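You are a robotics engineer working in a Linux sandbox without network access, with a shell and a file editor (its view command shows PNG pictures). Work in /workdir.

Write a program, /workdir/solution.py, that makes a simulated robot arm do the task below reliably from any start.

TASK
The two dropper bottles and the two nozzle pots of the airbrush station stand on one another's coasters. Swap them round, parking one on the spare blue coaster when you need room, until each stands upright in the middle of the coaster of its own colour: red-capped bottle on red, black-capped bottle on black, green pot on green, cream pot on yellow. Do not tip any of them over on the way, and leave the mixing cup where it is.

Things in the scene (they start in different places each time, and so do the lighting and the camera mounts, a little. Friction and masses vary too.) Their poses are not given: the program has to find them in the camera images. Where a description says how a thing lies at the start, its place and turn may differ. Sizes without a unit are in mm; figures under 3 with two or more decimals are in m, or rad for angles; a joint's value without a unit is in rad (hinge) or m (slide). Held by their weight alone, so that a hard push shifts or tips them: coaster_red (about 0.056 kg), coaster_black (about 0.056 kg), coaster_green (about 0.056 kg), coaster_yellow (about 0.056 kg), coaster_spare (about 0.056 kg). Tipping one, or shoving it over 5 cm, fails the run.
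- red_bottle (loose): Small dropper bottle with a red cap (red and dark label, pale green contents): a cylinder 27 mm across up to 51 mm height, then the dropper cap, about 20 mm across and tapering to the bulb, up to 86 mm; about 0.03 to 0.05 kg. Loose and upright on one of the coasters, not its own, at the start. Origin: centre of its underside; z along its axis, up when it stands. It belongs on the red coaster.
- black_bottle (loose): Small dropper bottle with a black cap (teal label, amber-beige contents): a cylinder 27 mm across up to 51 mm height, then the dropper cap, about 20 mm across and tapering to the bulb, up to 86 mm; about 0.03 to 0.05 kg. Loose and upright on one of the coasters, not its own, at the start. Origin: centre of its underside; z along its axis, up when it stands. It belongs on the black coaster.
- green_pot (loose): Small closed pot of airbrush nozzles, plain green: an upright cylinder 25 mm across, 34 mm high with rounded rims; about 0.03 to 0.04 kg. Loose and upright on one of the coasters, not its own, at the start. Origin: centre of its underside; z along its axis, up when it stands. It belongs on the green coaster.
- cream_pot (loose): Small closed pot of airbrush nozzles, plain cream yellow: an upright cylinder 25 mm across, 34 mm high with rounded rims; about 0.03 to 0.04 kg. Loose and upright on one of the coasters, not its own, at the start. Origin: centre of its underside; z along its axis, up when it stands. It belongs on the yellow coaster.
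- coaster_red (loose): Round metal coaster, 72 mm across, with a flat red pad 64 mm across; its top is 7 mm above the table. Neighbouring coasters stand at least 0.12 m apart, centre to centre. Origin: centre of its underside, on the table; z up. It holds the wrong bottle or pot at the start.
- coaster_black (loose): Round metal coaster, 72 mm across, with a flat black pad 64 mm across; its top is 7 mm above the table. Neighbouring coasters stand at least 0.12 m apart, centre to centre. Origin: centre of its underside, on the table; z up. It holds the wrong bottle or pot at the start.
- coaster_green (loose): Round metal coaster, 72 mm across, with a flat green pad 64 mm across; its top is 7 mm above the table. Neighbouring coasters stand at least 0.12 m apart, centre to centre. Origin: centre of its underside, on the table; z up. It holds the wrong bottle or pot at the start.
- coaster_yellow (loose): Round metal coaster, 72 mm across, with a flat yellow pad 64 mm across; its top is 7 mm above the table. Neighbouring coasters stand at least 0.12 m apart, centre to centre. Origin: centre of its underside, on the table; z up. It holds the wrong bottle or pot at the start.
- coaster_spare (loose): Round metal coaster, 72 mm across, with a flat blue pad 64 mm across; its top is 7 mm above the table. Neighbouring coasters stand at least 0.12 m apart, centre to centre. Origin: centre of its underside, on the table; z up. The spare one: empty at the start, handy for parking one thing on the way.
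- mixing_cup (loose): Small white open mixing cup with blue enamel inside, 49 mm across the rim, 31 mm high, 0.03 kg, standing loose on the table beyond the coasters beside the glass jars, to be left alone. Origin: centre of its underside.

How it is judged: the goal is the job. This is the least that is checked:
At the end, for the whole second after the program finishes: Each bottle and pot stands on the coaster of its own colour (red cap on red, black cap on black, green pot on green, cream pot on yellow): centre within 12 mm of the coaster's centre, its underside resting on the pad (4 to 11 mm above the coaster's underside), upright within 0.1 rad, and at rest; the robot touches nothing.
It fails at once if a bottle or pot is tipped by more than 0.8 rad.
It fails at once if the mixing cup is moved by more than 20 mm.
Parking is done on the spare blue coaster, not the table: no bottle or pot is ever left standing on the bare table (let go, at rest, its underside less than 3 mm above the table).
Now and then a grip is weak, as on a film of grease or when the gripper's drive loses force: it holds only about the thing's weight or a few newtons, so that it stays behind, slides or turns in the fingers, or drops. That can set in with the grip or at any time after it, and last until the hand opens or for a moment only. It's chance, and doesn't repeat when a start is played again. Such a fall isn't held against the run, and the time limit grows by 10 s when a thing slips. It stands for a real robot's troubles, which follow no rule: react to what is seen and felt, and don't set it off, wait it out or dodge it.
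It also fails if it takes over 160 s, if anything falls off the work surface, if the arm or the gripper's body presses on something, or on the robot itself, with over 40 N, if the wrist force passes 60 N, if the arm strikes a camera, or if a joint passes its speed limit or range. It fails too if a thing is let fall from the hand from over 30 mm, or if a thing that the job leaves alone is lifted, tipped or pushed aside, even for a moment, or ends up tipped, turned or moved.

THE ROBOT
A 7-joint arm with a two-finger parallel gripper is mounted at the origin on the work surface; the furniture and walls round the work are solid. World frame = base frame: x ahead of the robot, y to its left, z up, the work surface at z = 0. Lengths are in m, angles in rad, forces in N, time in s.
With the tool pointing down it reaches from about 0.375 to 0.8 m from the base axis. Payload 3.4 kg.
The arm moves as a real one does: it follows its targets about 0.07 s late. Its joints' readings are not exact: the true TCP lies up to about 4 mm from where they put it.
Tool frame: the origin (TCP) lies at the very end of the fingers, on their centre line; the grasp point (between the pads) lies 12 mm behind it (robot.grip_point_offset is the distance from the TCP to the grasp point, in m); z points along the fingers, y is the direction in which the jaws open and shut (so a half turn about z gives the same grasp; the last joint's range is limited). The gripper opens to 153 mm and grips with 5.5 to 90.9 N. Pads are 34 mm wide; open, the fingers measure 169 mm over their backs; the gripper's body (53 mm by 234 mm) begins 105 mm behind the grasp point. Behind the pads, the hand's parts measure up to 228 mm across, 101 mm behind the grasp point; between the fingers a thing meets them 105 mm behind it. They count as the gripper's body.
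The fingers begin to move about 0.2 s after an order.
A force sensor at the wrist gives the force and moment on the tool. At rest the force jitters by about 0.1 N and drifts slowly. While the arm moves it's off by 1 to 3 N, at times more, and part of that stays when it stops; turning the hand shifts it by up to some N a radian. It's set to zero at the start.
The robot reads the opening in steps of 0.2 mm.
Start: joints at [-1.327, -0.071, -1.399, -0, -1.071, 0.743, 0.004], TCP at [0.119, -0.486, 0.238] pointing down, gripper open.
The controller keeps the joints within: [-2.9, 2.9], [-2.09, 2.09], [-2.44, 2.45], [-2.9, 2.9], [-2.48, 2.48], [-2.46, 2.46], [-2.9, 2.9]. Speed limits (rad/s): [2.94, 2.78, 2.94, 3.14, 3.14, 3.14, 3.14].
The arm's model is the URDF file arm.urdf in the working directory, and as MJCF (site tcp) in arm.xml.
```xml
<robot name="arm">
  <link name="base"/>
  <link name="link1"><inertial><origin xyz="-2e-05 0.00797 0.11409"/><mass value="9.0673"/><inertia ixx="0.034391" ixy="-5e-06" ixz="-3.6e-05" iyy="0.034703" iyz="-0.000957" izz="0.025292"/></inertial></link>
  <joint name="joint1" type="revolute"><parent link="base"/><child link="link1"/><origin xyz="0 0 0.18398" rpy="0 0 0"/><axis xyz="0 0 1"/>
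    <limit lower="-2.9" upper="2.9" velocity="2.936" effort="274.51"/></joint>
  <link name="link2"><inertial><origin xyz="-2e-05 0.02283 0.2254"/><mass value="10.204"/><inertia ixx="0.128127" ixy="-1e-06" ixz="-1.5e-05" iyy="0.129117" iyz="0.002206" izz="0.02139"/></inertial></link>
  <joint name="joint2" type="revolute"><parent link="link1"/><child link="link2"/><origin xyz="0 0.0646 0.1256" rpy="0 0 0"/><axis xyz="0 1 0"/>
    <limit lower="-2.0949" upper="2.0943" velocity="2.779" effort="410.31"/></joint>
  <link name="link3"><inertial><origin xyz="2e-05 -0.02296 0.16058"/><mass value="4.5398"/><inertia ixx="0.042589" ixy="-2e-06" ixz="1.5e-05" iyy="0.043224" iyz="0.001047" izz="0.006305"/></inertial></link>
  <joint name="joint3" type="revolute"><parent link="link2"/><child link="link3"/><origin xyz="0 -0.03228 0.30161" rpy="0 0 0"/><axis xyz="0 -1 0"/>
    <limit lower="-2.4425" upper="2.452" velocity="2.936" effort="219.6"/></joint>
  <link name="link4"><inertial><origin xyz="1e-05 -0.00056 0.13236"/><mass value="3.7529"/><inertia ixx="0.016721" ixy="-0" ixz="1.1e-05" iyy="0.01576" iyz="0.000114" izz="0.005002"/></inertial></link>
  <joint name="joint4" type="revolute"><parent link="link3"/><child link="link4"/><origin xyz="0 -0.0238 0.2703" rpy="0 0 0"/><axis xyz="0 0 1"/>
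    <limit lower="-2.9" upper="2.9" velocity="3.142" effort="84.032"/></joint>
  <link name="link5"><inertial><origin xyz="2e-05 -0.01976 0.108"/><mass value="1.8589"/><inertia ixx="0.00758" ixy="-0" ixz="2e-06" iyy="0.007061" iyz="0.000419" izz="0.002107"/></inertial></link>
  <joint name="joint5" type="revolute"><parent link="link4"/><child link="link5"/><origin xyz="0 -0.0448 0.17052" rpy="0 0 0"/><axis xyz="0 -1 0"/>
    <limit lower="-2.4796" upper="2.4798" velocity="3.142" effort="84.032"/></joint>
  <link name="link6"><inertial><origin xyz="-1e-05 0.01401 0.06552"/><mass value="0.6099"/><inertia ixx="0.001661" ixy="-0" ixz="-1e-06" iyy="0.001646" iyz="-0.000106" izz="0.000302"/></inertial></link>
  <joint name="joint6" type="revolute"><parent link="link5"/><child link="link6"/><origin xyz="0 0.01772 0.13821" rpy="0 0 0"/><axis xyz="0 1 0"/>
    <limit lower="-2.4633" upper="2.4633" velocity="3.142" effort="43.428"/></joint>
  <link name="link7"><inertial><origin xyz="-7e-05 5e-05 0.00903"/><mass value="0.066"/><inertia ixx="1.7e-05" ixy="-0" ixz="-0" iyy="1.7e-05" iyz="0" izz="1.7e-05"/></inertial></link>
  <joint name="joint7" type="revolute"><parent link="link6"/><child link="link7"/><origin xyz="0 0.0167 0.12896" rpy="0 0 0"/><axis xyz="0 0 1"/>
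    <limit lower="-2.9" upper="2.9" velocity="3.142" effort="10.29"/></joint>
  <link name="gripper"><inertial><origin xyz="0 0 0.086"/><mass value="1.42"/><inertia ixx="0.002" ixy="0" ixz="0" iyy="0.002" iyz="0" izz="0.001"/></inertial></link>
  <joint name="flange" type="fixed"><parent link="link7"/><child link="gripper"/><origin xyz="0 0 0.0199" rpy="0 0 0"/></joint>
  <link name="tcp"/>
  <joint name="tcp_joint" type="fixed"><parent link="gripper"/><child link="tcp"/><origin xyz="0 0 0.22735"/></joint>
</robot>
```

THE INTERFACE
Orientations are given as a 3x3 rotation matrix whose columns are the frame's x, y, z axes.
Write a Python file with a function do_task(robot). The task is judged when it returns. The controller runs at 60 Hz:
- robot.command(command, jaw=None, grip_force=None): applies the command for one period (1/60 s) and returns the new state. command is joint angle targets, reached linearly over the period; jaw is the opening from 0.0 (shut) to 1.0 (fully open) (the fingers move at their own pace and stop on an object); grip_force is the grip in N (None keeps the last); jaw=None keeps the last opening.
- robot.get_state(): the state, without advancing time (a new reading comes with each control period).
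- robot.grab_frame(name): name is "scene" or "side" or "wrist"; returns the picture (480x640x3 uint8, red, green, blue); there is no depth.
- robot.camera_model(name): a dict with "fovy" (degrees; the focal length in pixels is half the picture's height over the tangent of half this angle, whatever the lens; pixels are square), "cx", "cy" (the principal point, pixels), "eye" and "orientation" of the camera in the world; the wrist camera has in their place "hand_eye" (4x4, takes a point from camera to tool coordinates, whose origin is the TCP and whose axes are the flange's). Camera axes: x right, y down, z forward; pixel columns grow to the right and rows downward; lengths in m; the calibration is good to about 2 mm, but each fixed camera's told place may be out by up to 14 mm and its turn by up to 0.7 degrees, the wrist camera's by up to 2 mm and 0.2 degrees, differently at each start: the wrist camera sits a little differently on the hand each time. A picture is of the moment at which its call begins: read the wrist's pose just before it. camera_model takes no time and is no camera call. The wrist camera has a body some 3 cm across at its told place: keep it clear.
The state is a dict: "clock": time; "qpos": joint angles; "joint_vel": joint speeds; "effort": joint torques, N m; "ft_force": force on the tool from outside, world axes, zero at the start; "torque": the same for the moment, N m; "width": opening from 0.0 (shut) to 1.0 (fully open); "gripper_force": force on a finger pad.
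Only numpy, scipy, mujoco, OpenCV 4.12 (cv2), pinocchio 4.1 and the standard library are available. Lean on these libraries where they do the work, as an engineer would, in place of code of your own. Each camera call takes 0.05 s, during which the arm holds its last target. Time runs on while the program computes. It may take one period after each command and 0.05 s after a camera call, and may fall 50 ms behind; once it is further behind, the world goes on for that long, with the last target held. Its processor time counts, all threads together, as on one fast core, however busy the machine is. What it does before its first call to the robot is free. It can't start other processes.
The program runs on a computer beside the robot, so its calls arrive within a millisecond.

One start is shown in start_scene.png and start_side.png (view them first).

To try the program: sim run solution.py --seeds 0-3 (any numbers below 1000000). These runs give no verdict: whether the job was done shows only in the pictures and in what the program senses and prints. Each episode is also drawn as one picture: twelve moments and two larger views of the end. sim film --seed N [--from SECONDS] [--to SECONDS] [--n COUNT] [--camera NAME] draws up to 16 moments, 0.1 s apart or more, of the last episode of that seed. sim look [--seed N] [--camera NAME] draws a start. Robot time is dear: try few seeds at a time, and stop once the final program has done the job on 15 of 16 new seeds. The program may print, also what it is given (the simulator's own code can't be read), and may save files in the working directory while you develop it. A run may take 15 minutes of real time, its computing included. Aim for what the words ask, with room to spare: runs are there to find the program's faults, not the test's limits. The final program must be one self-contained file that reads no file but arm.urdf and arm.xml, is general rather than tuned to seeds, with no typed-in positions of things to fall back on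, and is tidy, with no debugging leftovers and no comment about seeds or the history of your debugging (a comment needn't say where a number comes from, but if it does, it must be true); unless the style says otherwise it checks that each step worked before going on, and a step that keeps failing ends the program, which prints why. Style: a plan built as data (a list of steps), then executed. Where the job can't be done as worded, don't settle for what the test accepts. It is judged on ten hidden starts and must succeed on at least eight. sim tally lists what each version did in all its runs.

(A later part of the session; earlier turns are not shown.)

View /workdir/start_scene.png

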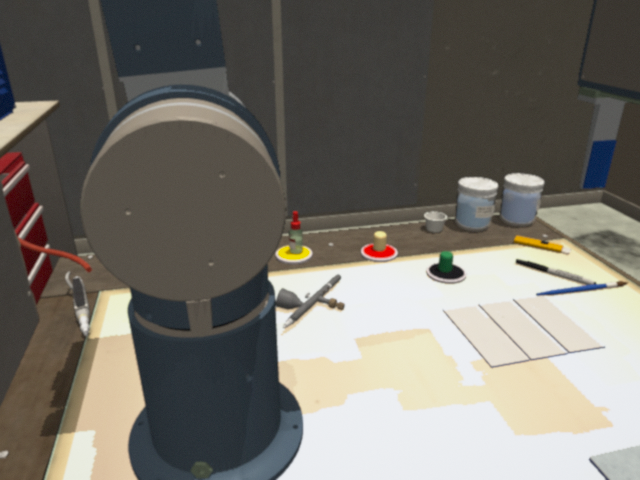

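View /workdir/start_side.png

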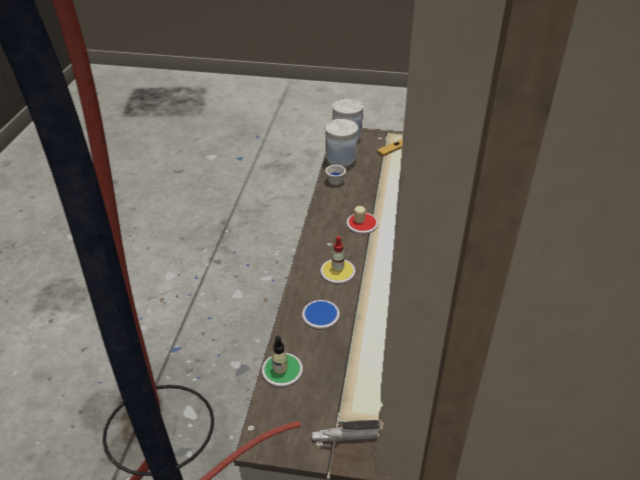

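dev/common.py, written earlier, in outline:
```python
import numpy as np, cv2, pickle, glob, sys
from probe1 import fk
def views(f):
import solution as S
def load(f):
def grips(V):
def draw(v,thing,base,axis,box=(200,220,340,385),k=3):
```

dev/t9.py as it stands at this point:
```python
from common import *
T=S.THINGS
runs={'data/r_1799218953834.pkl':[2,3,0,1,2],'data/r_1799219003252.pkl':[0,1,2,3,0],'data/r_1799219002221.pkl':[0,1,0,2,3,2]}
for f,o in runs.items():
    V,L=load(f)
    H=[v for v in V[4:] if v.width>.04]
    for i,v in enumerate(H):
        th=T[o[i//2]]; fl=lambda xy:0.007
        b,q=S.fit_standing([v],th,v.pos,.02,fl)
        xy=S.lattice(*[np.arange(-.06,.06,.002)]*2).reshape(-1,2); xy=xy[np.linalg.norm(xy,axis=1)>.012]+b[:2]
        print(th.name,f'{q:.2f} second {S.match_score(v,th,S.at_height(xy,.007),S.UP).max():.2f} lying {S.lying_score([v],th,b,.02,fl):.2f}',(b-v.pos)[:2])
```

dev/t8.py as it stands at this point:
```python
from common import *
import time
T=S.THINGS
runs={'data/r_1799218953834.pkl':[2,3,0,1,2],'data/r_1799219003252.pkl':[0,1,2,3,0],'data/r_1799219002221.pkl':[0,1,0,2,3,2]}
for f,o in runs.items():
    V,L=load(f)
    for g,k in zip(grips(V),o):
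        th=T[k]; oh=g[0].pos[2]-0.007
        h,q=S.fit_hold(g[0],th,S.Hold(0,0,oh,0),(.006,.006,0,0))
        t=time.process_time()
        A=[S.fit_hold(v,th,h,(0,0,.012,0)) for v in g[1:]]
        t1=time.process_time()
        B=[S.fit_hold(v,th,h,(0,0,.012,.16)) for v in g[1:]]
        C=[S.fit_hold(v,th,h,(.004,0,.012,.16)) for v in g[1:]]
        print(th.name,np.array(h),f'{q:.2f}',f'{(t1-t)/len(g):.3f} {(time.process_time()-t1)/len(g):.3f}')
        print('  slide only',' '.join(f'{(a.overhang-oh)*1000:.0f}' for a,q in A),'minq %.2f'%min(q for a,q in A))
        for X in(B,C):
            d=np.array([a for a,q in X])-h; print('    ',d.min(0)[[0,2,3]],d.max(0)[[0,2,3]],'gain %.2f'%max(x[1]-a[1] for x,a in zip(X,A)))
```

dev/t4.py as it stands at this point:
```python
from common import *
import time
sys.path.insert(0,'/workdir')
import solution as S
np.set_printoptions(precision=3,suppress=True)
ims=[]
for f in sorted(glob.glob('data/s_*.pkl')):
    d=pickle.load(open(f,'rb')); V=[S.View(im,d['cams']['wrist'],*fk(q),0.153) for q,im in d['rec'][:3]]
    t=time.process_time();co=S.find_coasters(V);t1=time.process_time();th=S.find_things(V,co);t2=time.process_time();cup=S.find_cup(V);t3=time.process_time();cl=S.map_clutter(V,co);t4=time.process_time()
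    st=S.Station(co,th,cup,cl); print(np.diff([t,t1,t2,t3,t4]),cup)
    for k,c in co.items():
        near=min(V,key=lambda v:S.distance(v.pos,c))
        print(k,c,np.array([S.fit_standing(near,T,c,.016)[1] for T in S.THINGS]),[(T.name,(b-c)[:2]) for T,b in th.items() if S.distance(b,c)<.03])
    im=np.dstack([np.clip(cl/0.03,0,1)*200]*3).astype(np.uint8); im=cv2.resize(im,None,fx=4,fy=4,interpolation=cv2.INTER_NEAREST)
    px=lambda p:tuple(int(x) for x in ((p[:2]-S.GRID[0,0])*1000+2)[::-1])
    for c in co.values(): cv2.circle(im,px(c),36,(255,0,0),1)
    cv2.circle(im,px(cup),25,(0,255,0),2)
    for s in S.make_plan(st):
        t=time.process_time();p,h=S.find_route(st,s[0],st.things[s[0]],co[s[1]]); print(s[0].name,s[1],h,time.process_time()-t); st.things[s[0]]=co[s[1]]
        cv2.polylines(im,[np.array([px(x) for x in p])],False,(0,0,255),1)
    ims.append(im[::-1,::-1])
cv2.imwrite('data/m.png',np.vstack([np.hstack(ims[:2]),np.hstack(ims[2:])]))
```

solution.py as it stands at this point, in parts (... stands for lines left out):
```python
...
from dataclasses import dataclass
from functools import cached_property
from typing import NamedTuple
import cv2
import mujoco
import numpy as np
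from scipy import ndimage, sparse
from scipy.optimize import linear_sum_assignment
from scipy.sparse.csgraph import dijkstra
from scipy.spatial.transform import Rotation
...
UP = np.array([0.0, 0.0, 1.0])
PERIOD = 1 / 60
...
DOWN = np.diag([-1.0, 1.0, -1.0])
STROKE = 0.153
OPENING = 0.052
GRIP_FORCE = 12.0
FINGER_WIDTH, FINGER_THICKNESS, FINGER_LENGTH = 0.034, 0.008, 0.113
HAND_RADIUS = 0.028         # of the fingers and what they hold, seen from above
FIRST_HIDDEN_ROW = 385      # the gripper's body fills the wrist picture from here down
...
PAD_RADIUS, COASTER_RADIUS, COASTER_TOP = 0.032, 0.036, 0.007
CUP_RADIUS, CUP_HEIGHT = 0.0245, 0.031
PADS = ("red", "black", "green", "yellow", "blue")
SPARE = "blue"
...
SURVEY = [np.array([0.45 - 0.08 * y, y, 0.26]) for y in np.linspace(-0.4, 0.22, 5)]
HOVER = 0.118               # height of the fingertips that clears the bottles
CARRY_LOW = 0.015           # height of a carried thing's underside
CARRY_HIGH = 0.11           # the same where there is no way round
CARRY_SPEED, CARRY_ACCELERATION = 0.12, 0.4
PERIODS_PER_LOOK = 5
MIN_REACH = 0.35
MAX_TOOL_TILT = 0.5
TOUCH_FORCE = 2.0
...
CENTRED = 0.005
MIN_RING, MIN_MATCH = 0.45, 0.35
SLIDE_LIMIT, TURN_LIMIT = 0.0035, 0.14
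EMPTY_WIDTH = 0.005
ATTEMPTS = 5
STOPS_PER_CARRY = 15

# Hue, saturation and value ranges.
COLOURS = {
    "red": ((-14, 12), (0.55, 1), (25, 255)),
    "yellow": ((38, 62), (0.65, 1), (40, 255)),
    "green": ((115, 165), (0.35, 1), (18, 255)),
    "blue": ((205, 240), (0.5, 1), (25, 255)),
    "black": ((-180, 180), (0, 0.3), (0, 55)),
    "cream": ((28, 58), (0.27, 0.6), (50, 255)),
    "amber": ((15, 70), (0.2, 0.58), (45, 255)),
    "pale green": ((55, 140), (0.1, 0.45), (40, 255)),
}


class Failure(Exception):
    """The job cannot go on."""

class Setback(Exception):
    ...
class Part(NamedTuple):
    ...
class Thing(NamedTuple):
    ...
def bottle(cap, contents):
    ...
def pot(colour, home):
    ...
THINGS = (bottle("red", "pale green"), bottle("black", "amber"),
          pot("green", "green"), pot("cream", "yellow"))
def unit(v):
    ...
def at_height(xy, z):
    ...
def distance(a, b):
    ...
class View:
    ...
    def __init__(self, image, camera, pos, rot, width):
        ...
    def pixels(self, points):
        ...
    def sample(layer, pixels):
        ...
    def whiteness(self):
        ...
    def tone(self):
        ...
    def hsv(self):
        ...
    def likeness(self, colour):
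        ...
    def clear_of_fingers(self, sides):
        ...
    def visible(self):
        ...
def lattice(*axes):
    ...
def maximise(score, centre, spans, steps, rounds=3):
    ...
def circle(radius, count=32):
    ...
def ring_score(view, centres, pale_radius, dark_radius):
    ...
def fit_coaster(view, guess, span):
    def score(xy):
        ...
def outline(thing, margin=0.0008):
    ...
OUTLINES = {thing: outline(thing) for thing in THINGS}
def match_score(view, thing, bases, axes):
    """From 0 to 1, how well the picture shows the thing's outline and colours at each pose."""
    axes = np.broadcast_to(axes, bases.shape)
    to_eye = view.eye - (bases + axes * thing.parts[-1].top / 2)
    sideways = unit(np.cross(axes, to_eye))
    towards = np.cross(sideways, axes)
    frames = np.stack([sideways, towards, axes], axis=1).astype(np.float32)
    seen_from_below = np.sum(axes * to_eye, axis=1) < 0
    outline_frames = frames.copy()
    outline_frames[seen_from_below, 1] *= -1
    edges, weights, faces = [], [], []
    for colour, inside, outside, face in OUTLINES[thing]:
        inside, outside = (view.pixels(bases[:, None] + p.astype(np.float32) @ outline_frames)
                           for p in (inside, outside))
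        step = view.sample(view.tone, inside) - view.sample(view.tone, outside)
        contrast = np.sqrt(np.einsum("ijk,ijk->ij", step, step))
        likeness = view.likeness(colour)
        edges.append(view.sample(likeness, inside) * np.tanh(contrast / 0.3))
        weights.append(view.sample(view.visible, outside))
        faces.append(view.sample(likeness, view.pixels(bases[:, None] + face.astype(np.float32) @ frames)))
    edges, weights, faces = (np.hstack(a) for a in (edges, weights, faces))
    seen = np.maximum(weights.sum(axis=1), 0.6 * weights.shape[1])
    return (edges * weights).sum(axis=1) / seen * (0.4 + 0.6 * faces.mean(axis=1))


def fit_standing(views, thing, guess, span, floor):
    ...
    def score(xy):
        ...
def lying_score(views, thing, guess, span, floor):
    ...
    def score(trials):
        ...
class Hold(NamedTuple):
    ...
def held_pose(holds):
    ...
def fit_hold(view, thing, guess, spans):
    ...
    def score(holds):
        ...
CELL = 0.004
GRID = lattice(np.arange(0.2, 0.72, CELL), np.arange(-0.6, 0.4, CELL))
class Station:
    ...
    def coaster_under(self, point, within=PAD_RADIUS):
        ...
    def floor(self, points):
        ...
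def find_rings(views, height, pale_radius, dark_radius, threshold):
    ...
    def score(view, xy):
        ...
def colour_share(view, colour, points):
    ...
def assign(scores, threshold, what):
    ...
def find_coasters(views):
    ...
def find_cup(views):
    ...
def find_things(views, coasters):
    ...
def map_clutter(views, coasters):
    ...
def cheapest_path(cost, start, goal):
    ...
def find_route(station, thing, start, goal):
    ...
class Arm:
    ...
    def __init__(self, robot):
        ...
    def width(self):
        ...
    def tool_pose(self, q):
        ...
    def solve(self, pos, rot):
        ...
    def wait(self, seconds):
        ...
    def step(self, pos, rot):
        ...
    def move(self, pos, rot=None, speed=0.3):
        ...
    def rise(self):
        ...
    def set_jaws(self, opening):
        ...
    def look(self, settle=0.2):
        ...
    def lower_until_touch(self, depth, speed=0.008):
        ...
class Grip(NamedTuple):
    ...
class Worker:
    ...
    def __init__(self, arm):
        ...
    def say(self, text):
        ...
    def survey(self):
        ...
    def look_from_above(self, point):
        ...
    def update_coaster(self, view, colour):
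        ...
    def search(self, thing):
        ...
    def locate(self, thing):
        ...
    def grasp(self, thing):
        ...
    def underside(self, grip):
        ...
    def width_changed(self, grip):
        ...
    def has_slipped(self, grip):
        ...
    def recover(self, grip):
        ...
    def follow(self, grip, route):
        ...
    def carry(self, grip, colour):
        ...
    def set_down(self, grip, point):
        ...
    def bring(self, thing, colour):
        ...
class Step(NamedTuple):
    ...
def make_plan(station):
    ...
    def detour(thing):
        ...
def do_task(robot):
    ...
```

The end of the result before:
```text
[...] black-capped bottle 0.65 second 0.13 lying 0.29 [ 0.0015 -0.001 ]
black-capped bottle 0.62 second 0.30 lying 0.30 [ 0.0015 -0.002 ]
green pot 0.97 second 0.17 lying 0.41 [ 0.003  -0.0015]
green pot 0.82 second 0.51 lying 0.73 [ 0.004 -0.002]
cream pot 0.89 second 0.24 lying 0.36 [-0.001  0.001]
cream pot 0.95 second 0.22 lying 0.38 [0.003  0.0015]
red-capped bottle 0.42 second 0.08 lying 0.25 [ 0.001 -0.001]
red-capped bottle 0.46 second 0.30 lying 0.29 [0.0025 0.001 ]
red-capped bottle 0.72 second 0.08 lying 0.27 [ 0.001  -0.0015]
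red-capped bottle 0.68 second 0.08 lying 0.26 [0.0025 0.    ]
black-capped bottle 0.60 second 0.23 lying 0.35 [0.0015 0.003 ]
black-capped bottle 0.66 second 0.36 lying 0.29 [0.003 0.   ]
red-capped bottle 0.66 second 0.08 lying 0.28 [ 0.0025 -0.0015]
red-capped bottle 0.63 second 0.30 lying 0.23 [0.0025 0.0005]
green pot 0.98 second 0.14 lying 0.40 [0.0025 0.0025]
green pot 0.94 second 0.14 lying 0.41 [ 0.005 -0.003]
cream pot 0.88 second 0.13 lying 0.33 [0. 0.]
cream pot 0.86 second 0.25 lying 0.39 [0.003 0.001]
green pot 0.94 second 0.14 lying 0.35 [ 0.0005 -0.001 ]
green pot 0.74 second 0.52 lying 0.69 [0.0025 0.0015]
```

```bash
cd /workdir; cat > dev/t10.py <<'E'
from common import *
T=S.THINGS
runs={'data/r_1799218953834.pkl':[2,3,0,1,2],'data/r_1799219003252.pkl':[0,1,2,3,0]}
ims=[]
for f,o in runs.items():
    V,L=load(f)
    H=[v for v in V[4:] if v.width>.04]
    for i,v in enumerate(H):
        th=T[o[i//2]]; fl=lambda xy:0.007
        b,q=S.fit_standing([v],th,v.pos,.02,fl)
        if q<.63 or i==9:
            ims.append(draw(v,th,b,S.UP,(225,185,345,305),4))
            u=v.pixels(np.array([[b+S.UP*.03+(.009,0,0),b+S.UP*.06]]))[0].astype(int); print(th.name,f'{q:.2f}',[[round(float(c[y,x]),2) for c in v.hsv] for x,y in u])
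sheet(ims,4)
E
python dev/t10.py
```

View /workdir/data/m.png

```text
green pot 0.28 [[117.77, 0.48, 77.44], [44.35, 0.9, 89.07]]
red-capped bottle 0.44 [[51.24, 0.33, 164.78], [0.13, 0.82, 76.59]]
black-capped bottle 0.62 [[42.54, 0.46, 182.72], [70.82, 0.15, 17.89]]
black-capped bottle 0.55 [[33.54, 0.48, 178.76], [40.0, 0.17, 17.78]]
green pot 0.70 [[133.78, 0.59, 112.5], [133.36, 0.58, 96.64]]
red-capped bottle 0.53 [[87.94, 0.24, 161.12], [0.87, 0.86, 68.0]]
red-capped bottle 0.46 [[110.34, 0.18, 164.93], [2.03, 0.87, 68.29]]
black-capped bottle 0.62 [[35.63, 0.45, 174.24], [177.94, 0.42, 6.54]]
red-capped bottle 0.42 [[113.18, 0.18, 163.93], [0.34, 0.87, 66.38]]
red-capped bottle 0.46 [[56.99, 0.24, 200.16], [359.26, 0.85, 86.98]]
```

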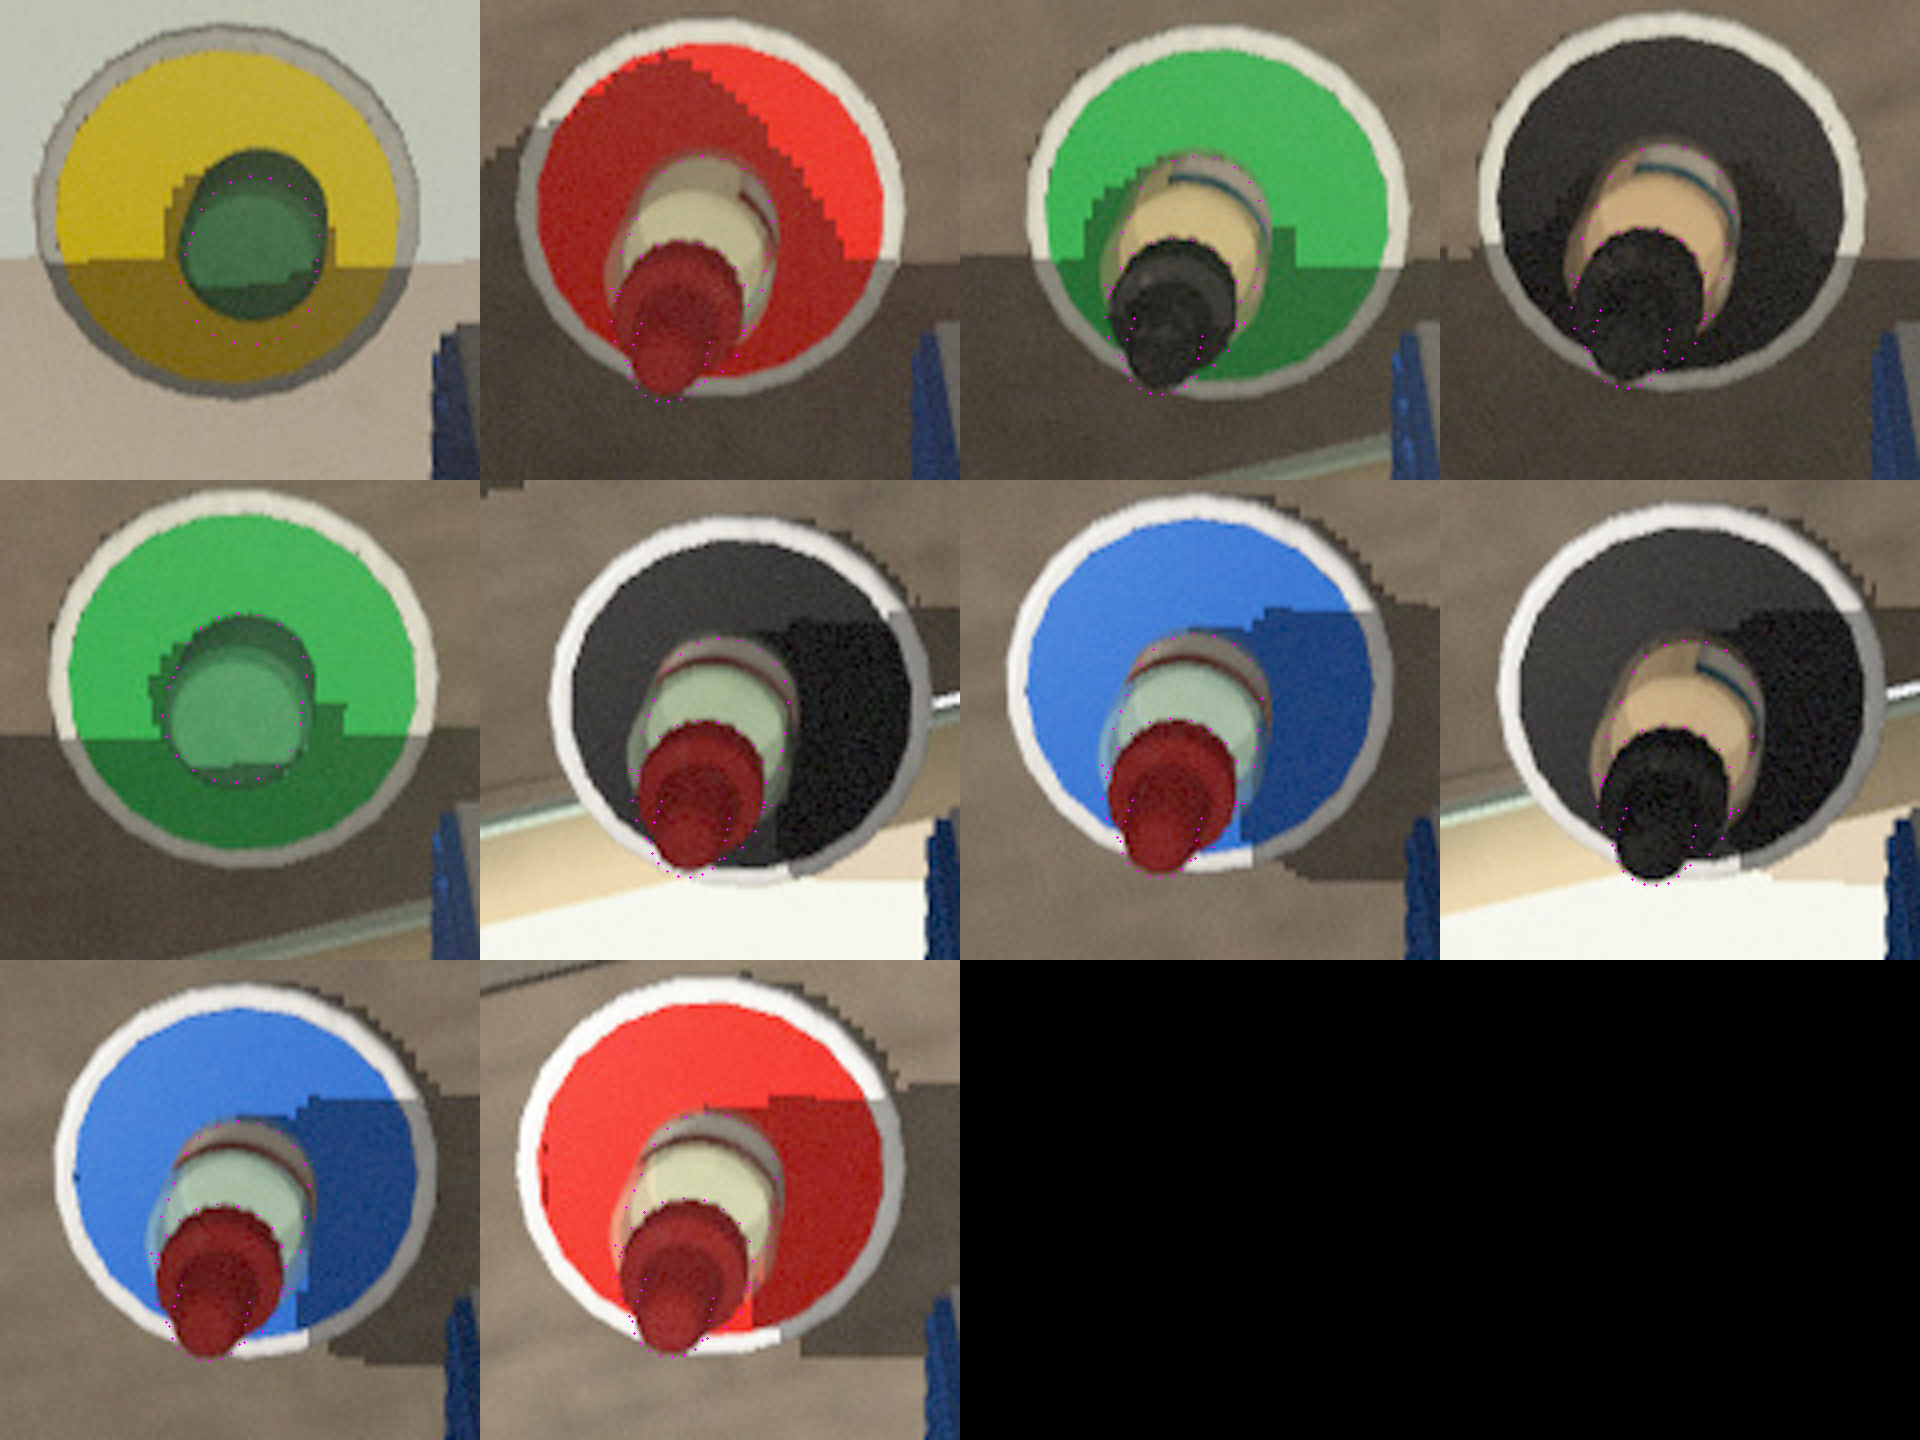

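```bash
cd /workdir; python - <<'E'
s=open('solution.py').read()
def rep(a,b):
    global s
    assert s.count(a)==1,(a,s.count(a)); s=s.replace(a,b)
rep('"green": ((115, 165), (0.35, 1), (18, 255))','"green": ((85, 175), (0.33, 1), (15, 255))')
rep('(0, 0.3), (0, 55))','(0, 0.3), (0, 65))')
rep('"cream": ((28, 58), (0.27, 0.6), (50, 255))','"cream": ((24, 62), (0.25, 0.62), (45, 255))')
rep('"amber": ((15, 70), (0.2, 0.58), (45, 255))','"amber": ((0, 90), (0.08, 0.6), (40, 255))')
rep('"pale green": ((55, 140), (0.1, 0.45), (40, 255))','"pale green": ((15, 190), (0.05, 0.45), (40, 255))')
rep('''        faces.append(view.sample(likeness, view.pixels(bases[:, None] + face.astype(np.float32) @ frames)))
    edges, weights, faces = (np.hstack(a) for a in (edges, weights, faces))
''','''        face = view.pixels(bases[:, None] + face.astype(np.float32) @ frames)
        faces.append(view.sample(likeness, face).mean(axis=1))
    edges, weights = np.hstack(edges), np.hstack(weights)
''')
rep('(0.4 + 0.6 * faces.mean(axis=1))','(0.3 + 0.7 * np.min(faces, axis=0))')
open('solution.py','w').write(s)
E
python dev/t9.py | awk '{printf "%s; ", $0} NR%2==0{print ""}'; python dev/t8.py | grep -v '^     '; python dev/t4.py | grep '\[(\|\[\]'
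```

```text
green pot 0.97 second 0.13 lying 0.37 [ 0.003 -0.004]; green pot 0.94 second 0.13 lying 0.44 [ 0.0045 -0.002 ]; 
cream pot 0.94 second 0.25 lying 0.40 [ 0.     -0.0005]; cream pot 0.87 second 0.26 lying 0.40 [ 0.002  -0.0025]; 
red-capped bottle 0.72 second 0.14 lying 0.28 [0.0015 0.001 ]; red-capped bottle 0.74 second 0.33 lying 0.22 [0.002 0.002]; 
black-capped bottle 0.65 second 0.31 lying 0.25 [0.002 0.   ]; black-capped bottle 0.56 second 0.33 lying 0.36 [0.0035 0.002 ]; 
green pot 0.95 second 0.18 lying 0.43 [ 0.001 -0.001]; green pot 0.70 second 0.42 lying 0.69 [ 0.0065 -0.001 ]; 
red-capped bottle 0.64 second 0.07 lying 0.30 [ 0.0015 -0.001 ]; red-capped bottle 0.65 second 0.06 lying 0.21 [0.002 0.   ]; 
black-capped bottle 0.67 second 0.16 lying 0.25 [ 0.0015 -0.001 ]; black-capped bottle 0.61 second 0.34 lying 0.33 [ 0.0015 -0.002 ]; 
green pot 1.00 second 0.18 lying 0.45 [ 0.003  -0.0015]; green pot 0.82 second 0.52 lying 0.73 [ 0.004 -0.002]; 
cream pot 0.91 second 0.26 lying 0.38 [-0.001  0.001]; cream pot 0.95 second 0.23 lying 0.42 [0.0035 0.0015]; 
red-capped bottle 0.60 second 0.06 lying 0.22 [ 0.0005 -0.001 ]; red-capped bottle 0.69 second 0.30 lying 0.22 [0.002 0.001]; 
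red-capped bottle 0.68 second 0.07 lying 0.23 [ 0.001  -0.0015]; red-capped bottle 0.74 second 0.07 lying 0.23 [0.0025 0.    ]; 
black-capped bottle 0.61 second 0.27 lying 0.28 [0.0015 0.003 ]; black-capped bottle 0.65 second 0.37 lying 0.36 [0.003 0.   ]; 
red-capped bottle 0.68 second 0.07 lying 0.23 [ 0.0025 -0.0015]; red-capped bottle 0.80 second 0.35 lying 0.17 [0.0025 0.0005]; 
green pot 0.99 second 0.17 lying 0.46 [0.003 0.002]; green pot 0.94 second 0.15 lying 0.42 [ 0.005 -0.003]; 
cream pot 0.88 second 0.14 lying 0.33 [0. 0.]; cream pot 0.86 second 0.26 lying 0.40 [0.003 0.001]; 
green pot 0.94 second 0.15 lying 0.36 [ 0.0005 -0.001 ]; green pot 0.74 second 0.52 lying 0.69 [0.0025 0.0015]; 
green pot [-0.005   0.0005  0.0124  0.    ] 0.95 0.085 0.009
  slide only 1 0 1 -1 1 1 0 1 1 0 -1 -1 0 -1 minq 0.98
cream pot [0.001  0.0005 0.0124 0.    ] 0.99 0.084 0.009
  slide only -2 -1 -2 -2 -1 -1 -1 -1 -1 -1 -1 -1 -1 -1 -1 -1 -1 -1 -1 -1 -1 -1 -1 -1 -1 -1 -1 -1 -1 -1 -1 -1 -1 -1 -1 -2 -1 minq 0.71
red-capped bottle [ 0.0005 -0.001   0.0254  0.    ] 0.80 0.094 0.017
  slide only -1 -1 -1 -1 -1 -1 -1 -1 -1 -1 minq 0.77
black-capped bottle [0.0015 0.     0.0254 0.    ] 0.71 0.098 0.018
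  slide only 0 2 1 1 2 1 1 1 1 0 1 2 2 2 2 2 2 minq 0.62
green pot [0.0015 0.001  0.0124 0.    ] 0.98 0.087 0.010
  slide only -1 -1 -1 -1 -1 -1 -1 0 0 0 -1 -1 -1 -1 -1 -1 -1 -1 -1 -1 -1 minq 0.92
red-capped bottle [ 0.001 -0.002  0.026  0.   ] 0.73 0.017 0.018
  slide only 1 1 -1 1 1 1 1 1 1 1 1 1 1 1 1 1 1 -1 1 1 1 1 1 0 0 -1 0 minq 0.68
black-capped bottle [ 0.     -0.0025  0.0254  0.    ] 0.79 0.017 0.018
  slide only 0 0 0 0 0 0 -1 0 0 0 0 0 0 minq 0.70
green pot [ 0.     -0.0015  0.0125  0.    ] 1.00 0.013 0.010
  slide only -1 0 0 -1 -1 -2 -2 -1 -1 -2 -1 -2 -2 -1 -2 -2 -2 -1 -2 -2 -2 -1 -2 -2 -2 -2 -2 -2 -1 -2 -3 -2 minq 0.92
cream pot [ 0.0015 -0.001   0.0124  0.    ] 0.99 0.012 0.010
  slide only -1 -1 -1 -1 -1 0 0 0 0 1 0 -1 -1 -2 minq 0.83
red-capped bottle [ 0.001  -0.0025  0.0253  0.    ] 0.76 0.016 0.017
  slide only 1 1 -1 1 1 1 1 1 1 1 1 minq 0.72
red-capped bottle [ 0.001  -0.0015  0.0254  0.    ] 0.87 0.017 0.017
  slide only 1 2 1 1 -1 1 1 1 1 1 1 1 2 minq 0.82
black-capped bottle [ 0.002  -0.0015  0.0259  0.    ] 0.70 0.014 0.011
  slide only 1 0 1 1 0 1 5 5 5 5 5 5 5 5 5 5 5 5 minq 0.65
red-capped bottle [ 0.001  -0.0015  0.026   0.    ] 0.93 0.014 0.014
  slide only 0 1 1 0 1 0 1 1 0 1 0 1 1 1 0 0 0 0 0 1 1 1 minq 0.83
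green pot [ 0.001  -0.001   0.0124  0.    ] 0.99 0.012 0.009
  slide only 0 0 -3 -2 -2 -2 -2 -2 -2 -1 -2 -2 -1 -3 -1 -2 -2 -1 -2 -2 -2 -2 -2 -2 -1 -2 -3 -1 -2 -2 -2 -1 -1 -1 minq 0.98
cream pot [ 0.0015 -0.0005  0.0125  0.    ] 0.99 0.010 0.007
  slide only -1 -1 0 0 0 0 -1 -1 -1 0 0 minq 0.87
green pot [ 0.0015 -0.0005  0.0122  0.    ] 0.98 0.012 0.010
  slide only 1 1 1 1 1 0 -1 -1 0 1 1 1 1 1 1 1 1 1 1 0 1 1 1 1 1 1 1 1 1 1 1 1 1 1 0 0 1 1 1 minq 0.92
Traceback (most recent call last):
  File "/workdir/dev/t4.py", line 13, in <module>
    print(k,c,np.array([S.fit_standing(near,T,c,.016)[1] for T in S.THINGS]),[(T.name,(b-c)[:2]) for T,b in th.items() if S.distance(b,c)<.03])
                        ~~~~~~~~~~~~~~^^^^^^^^^^^^^^^
TypeError: fit_standing() missing 1 required positional argument: 'floor'
```

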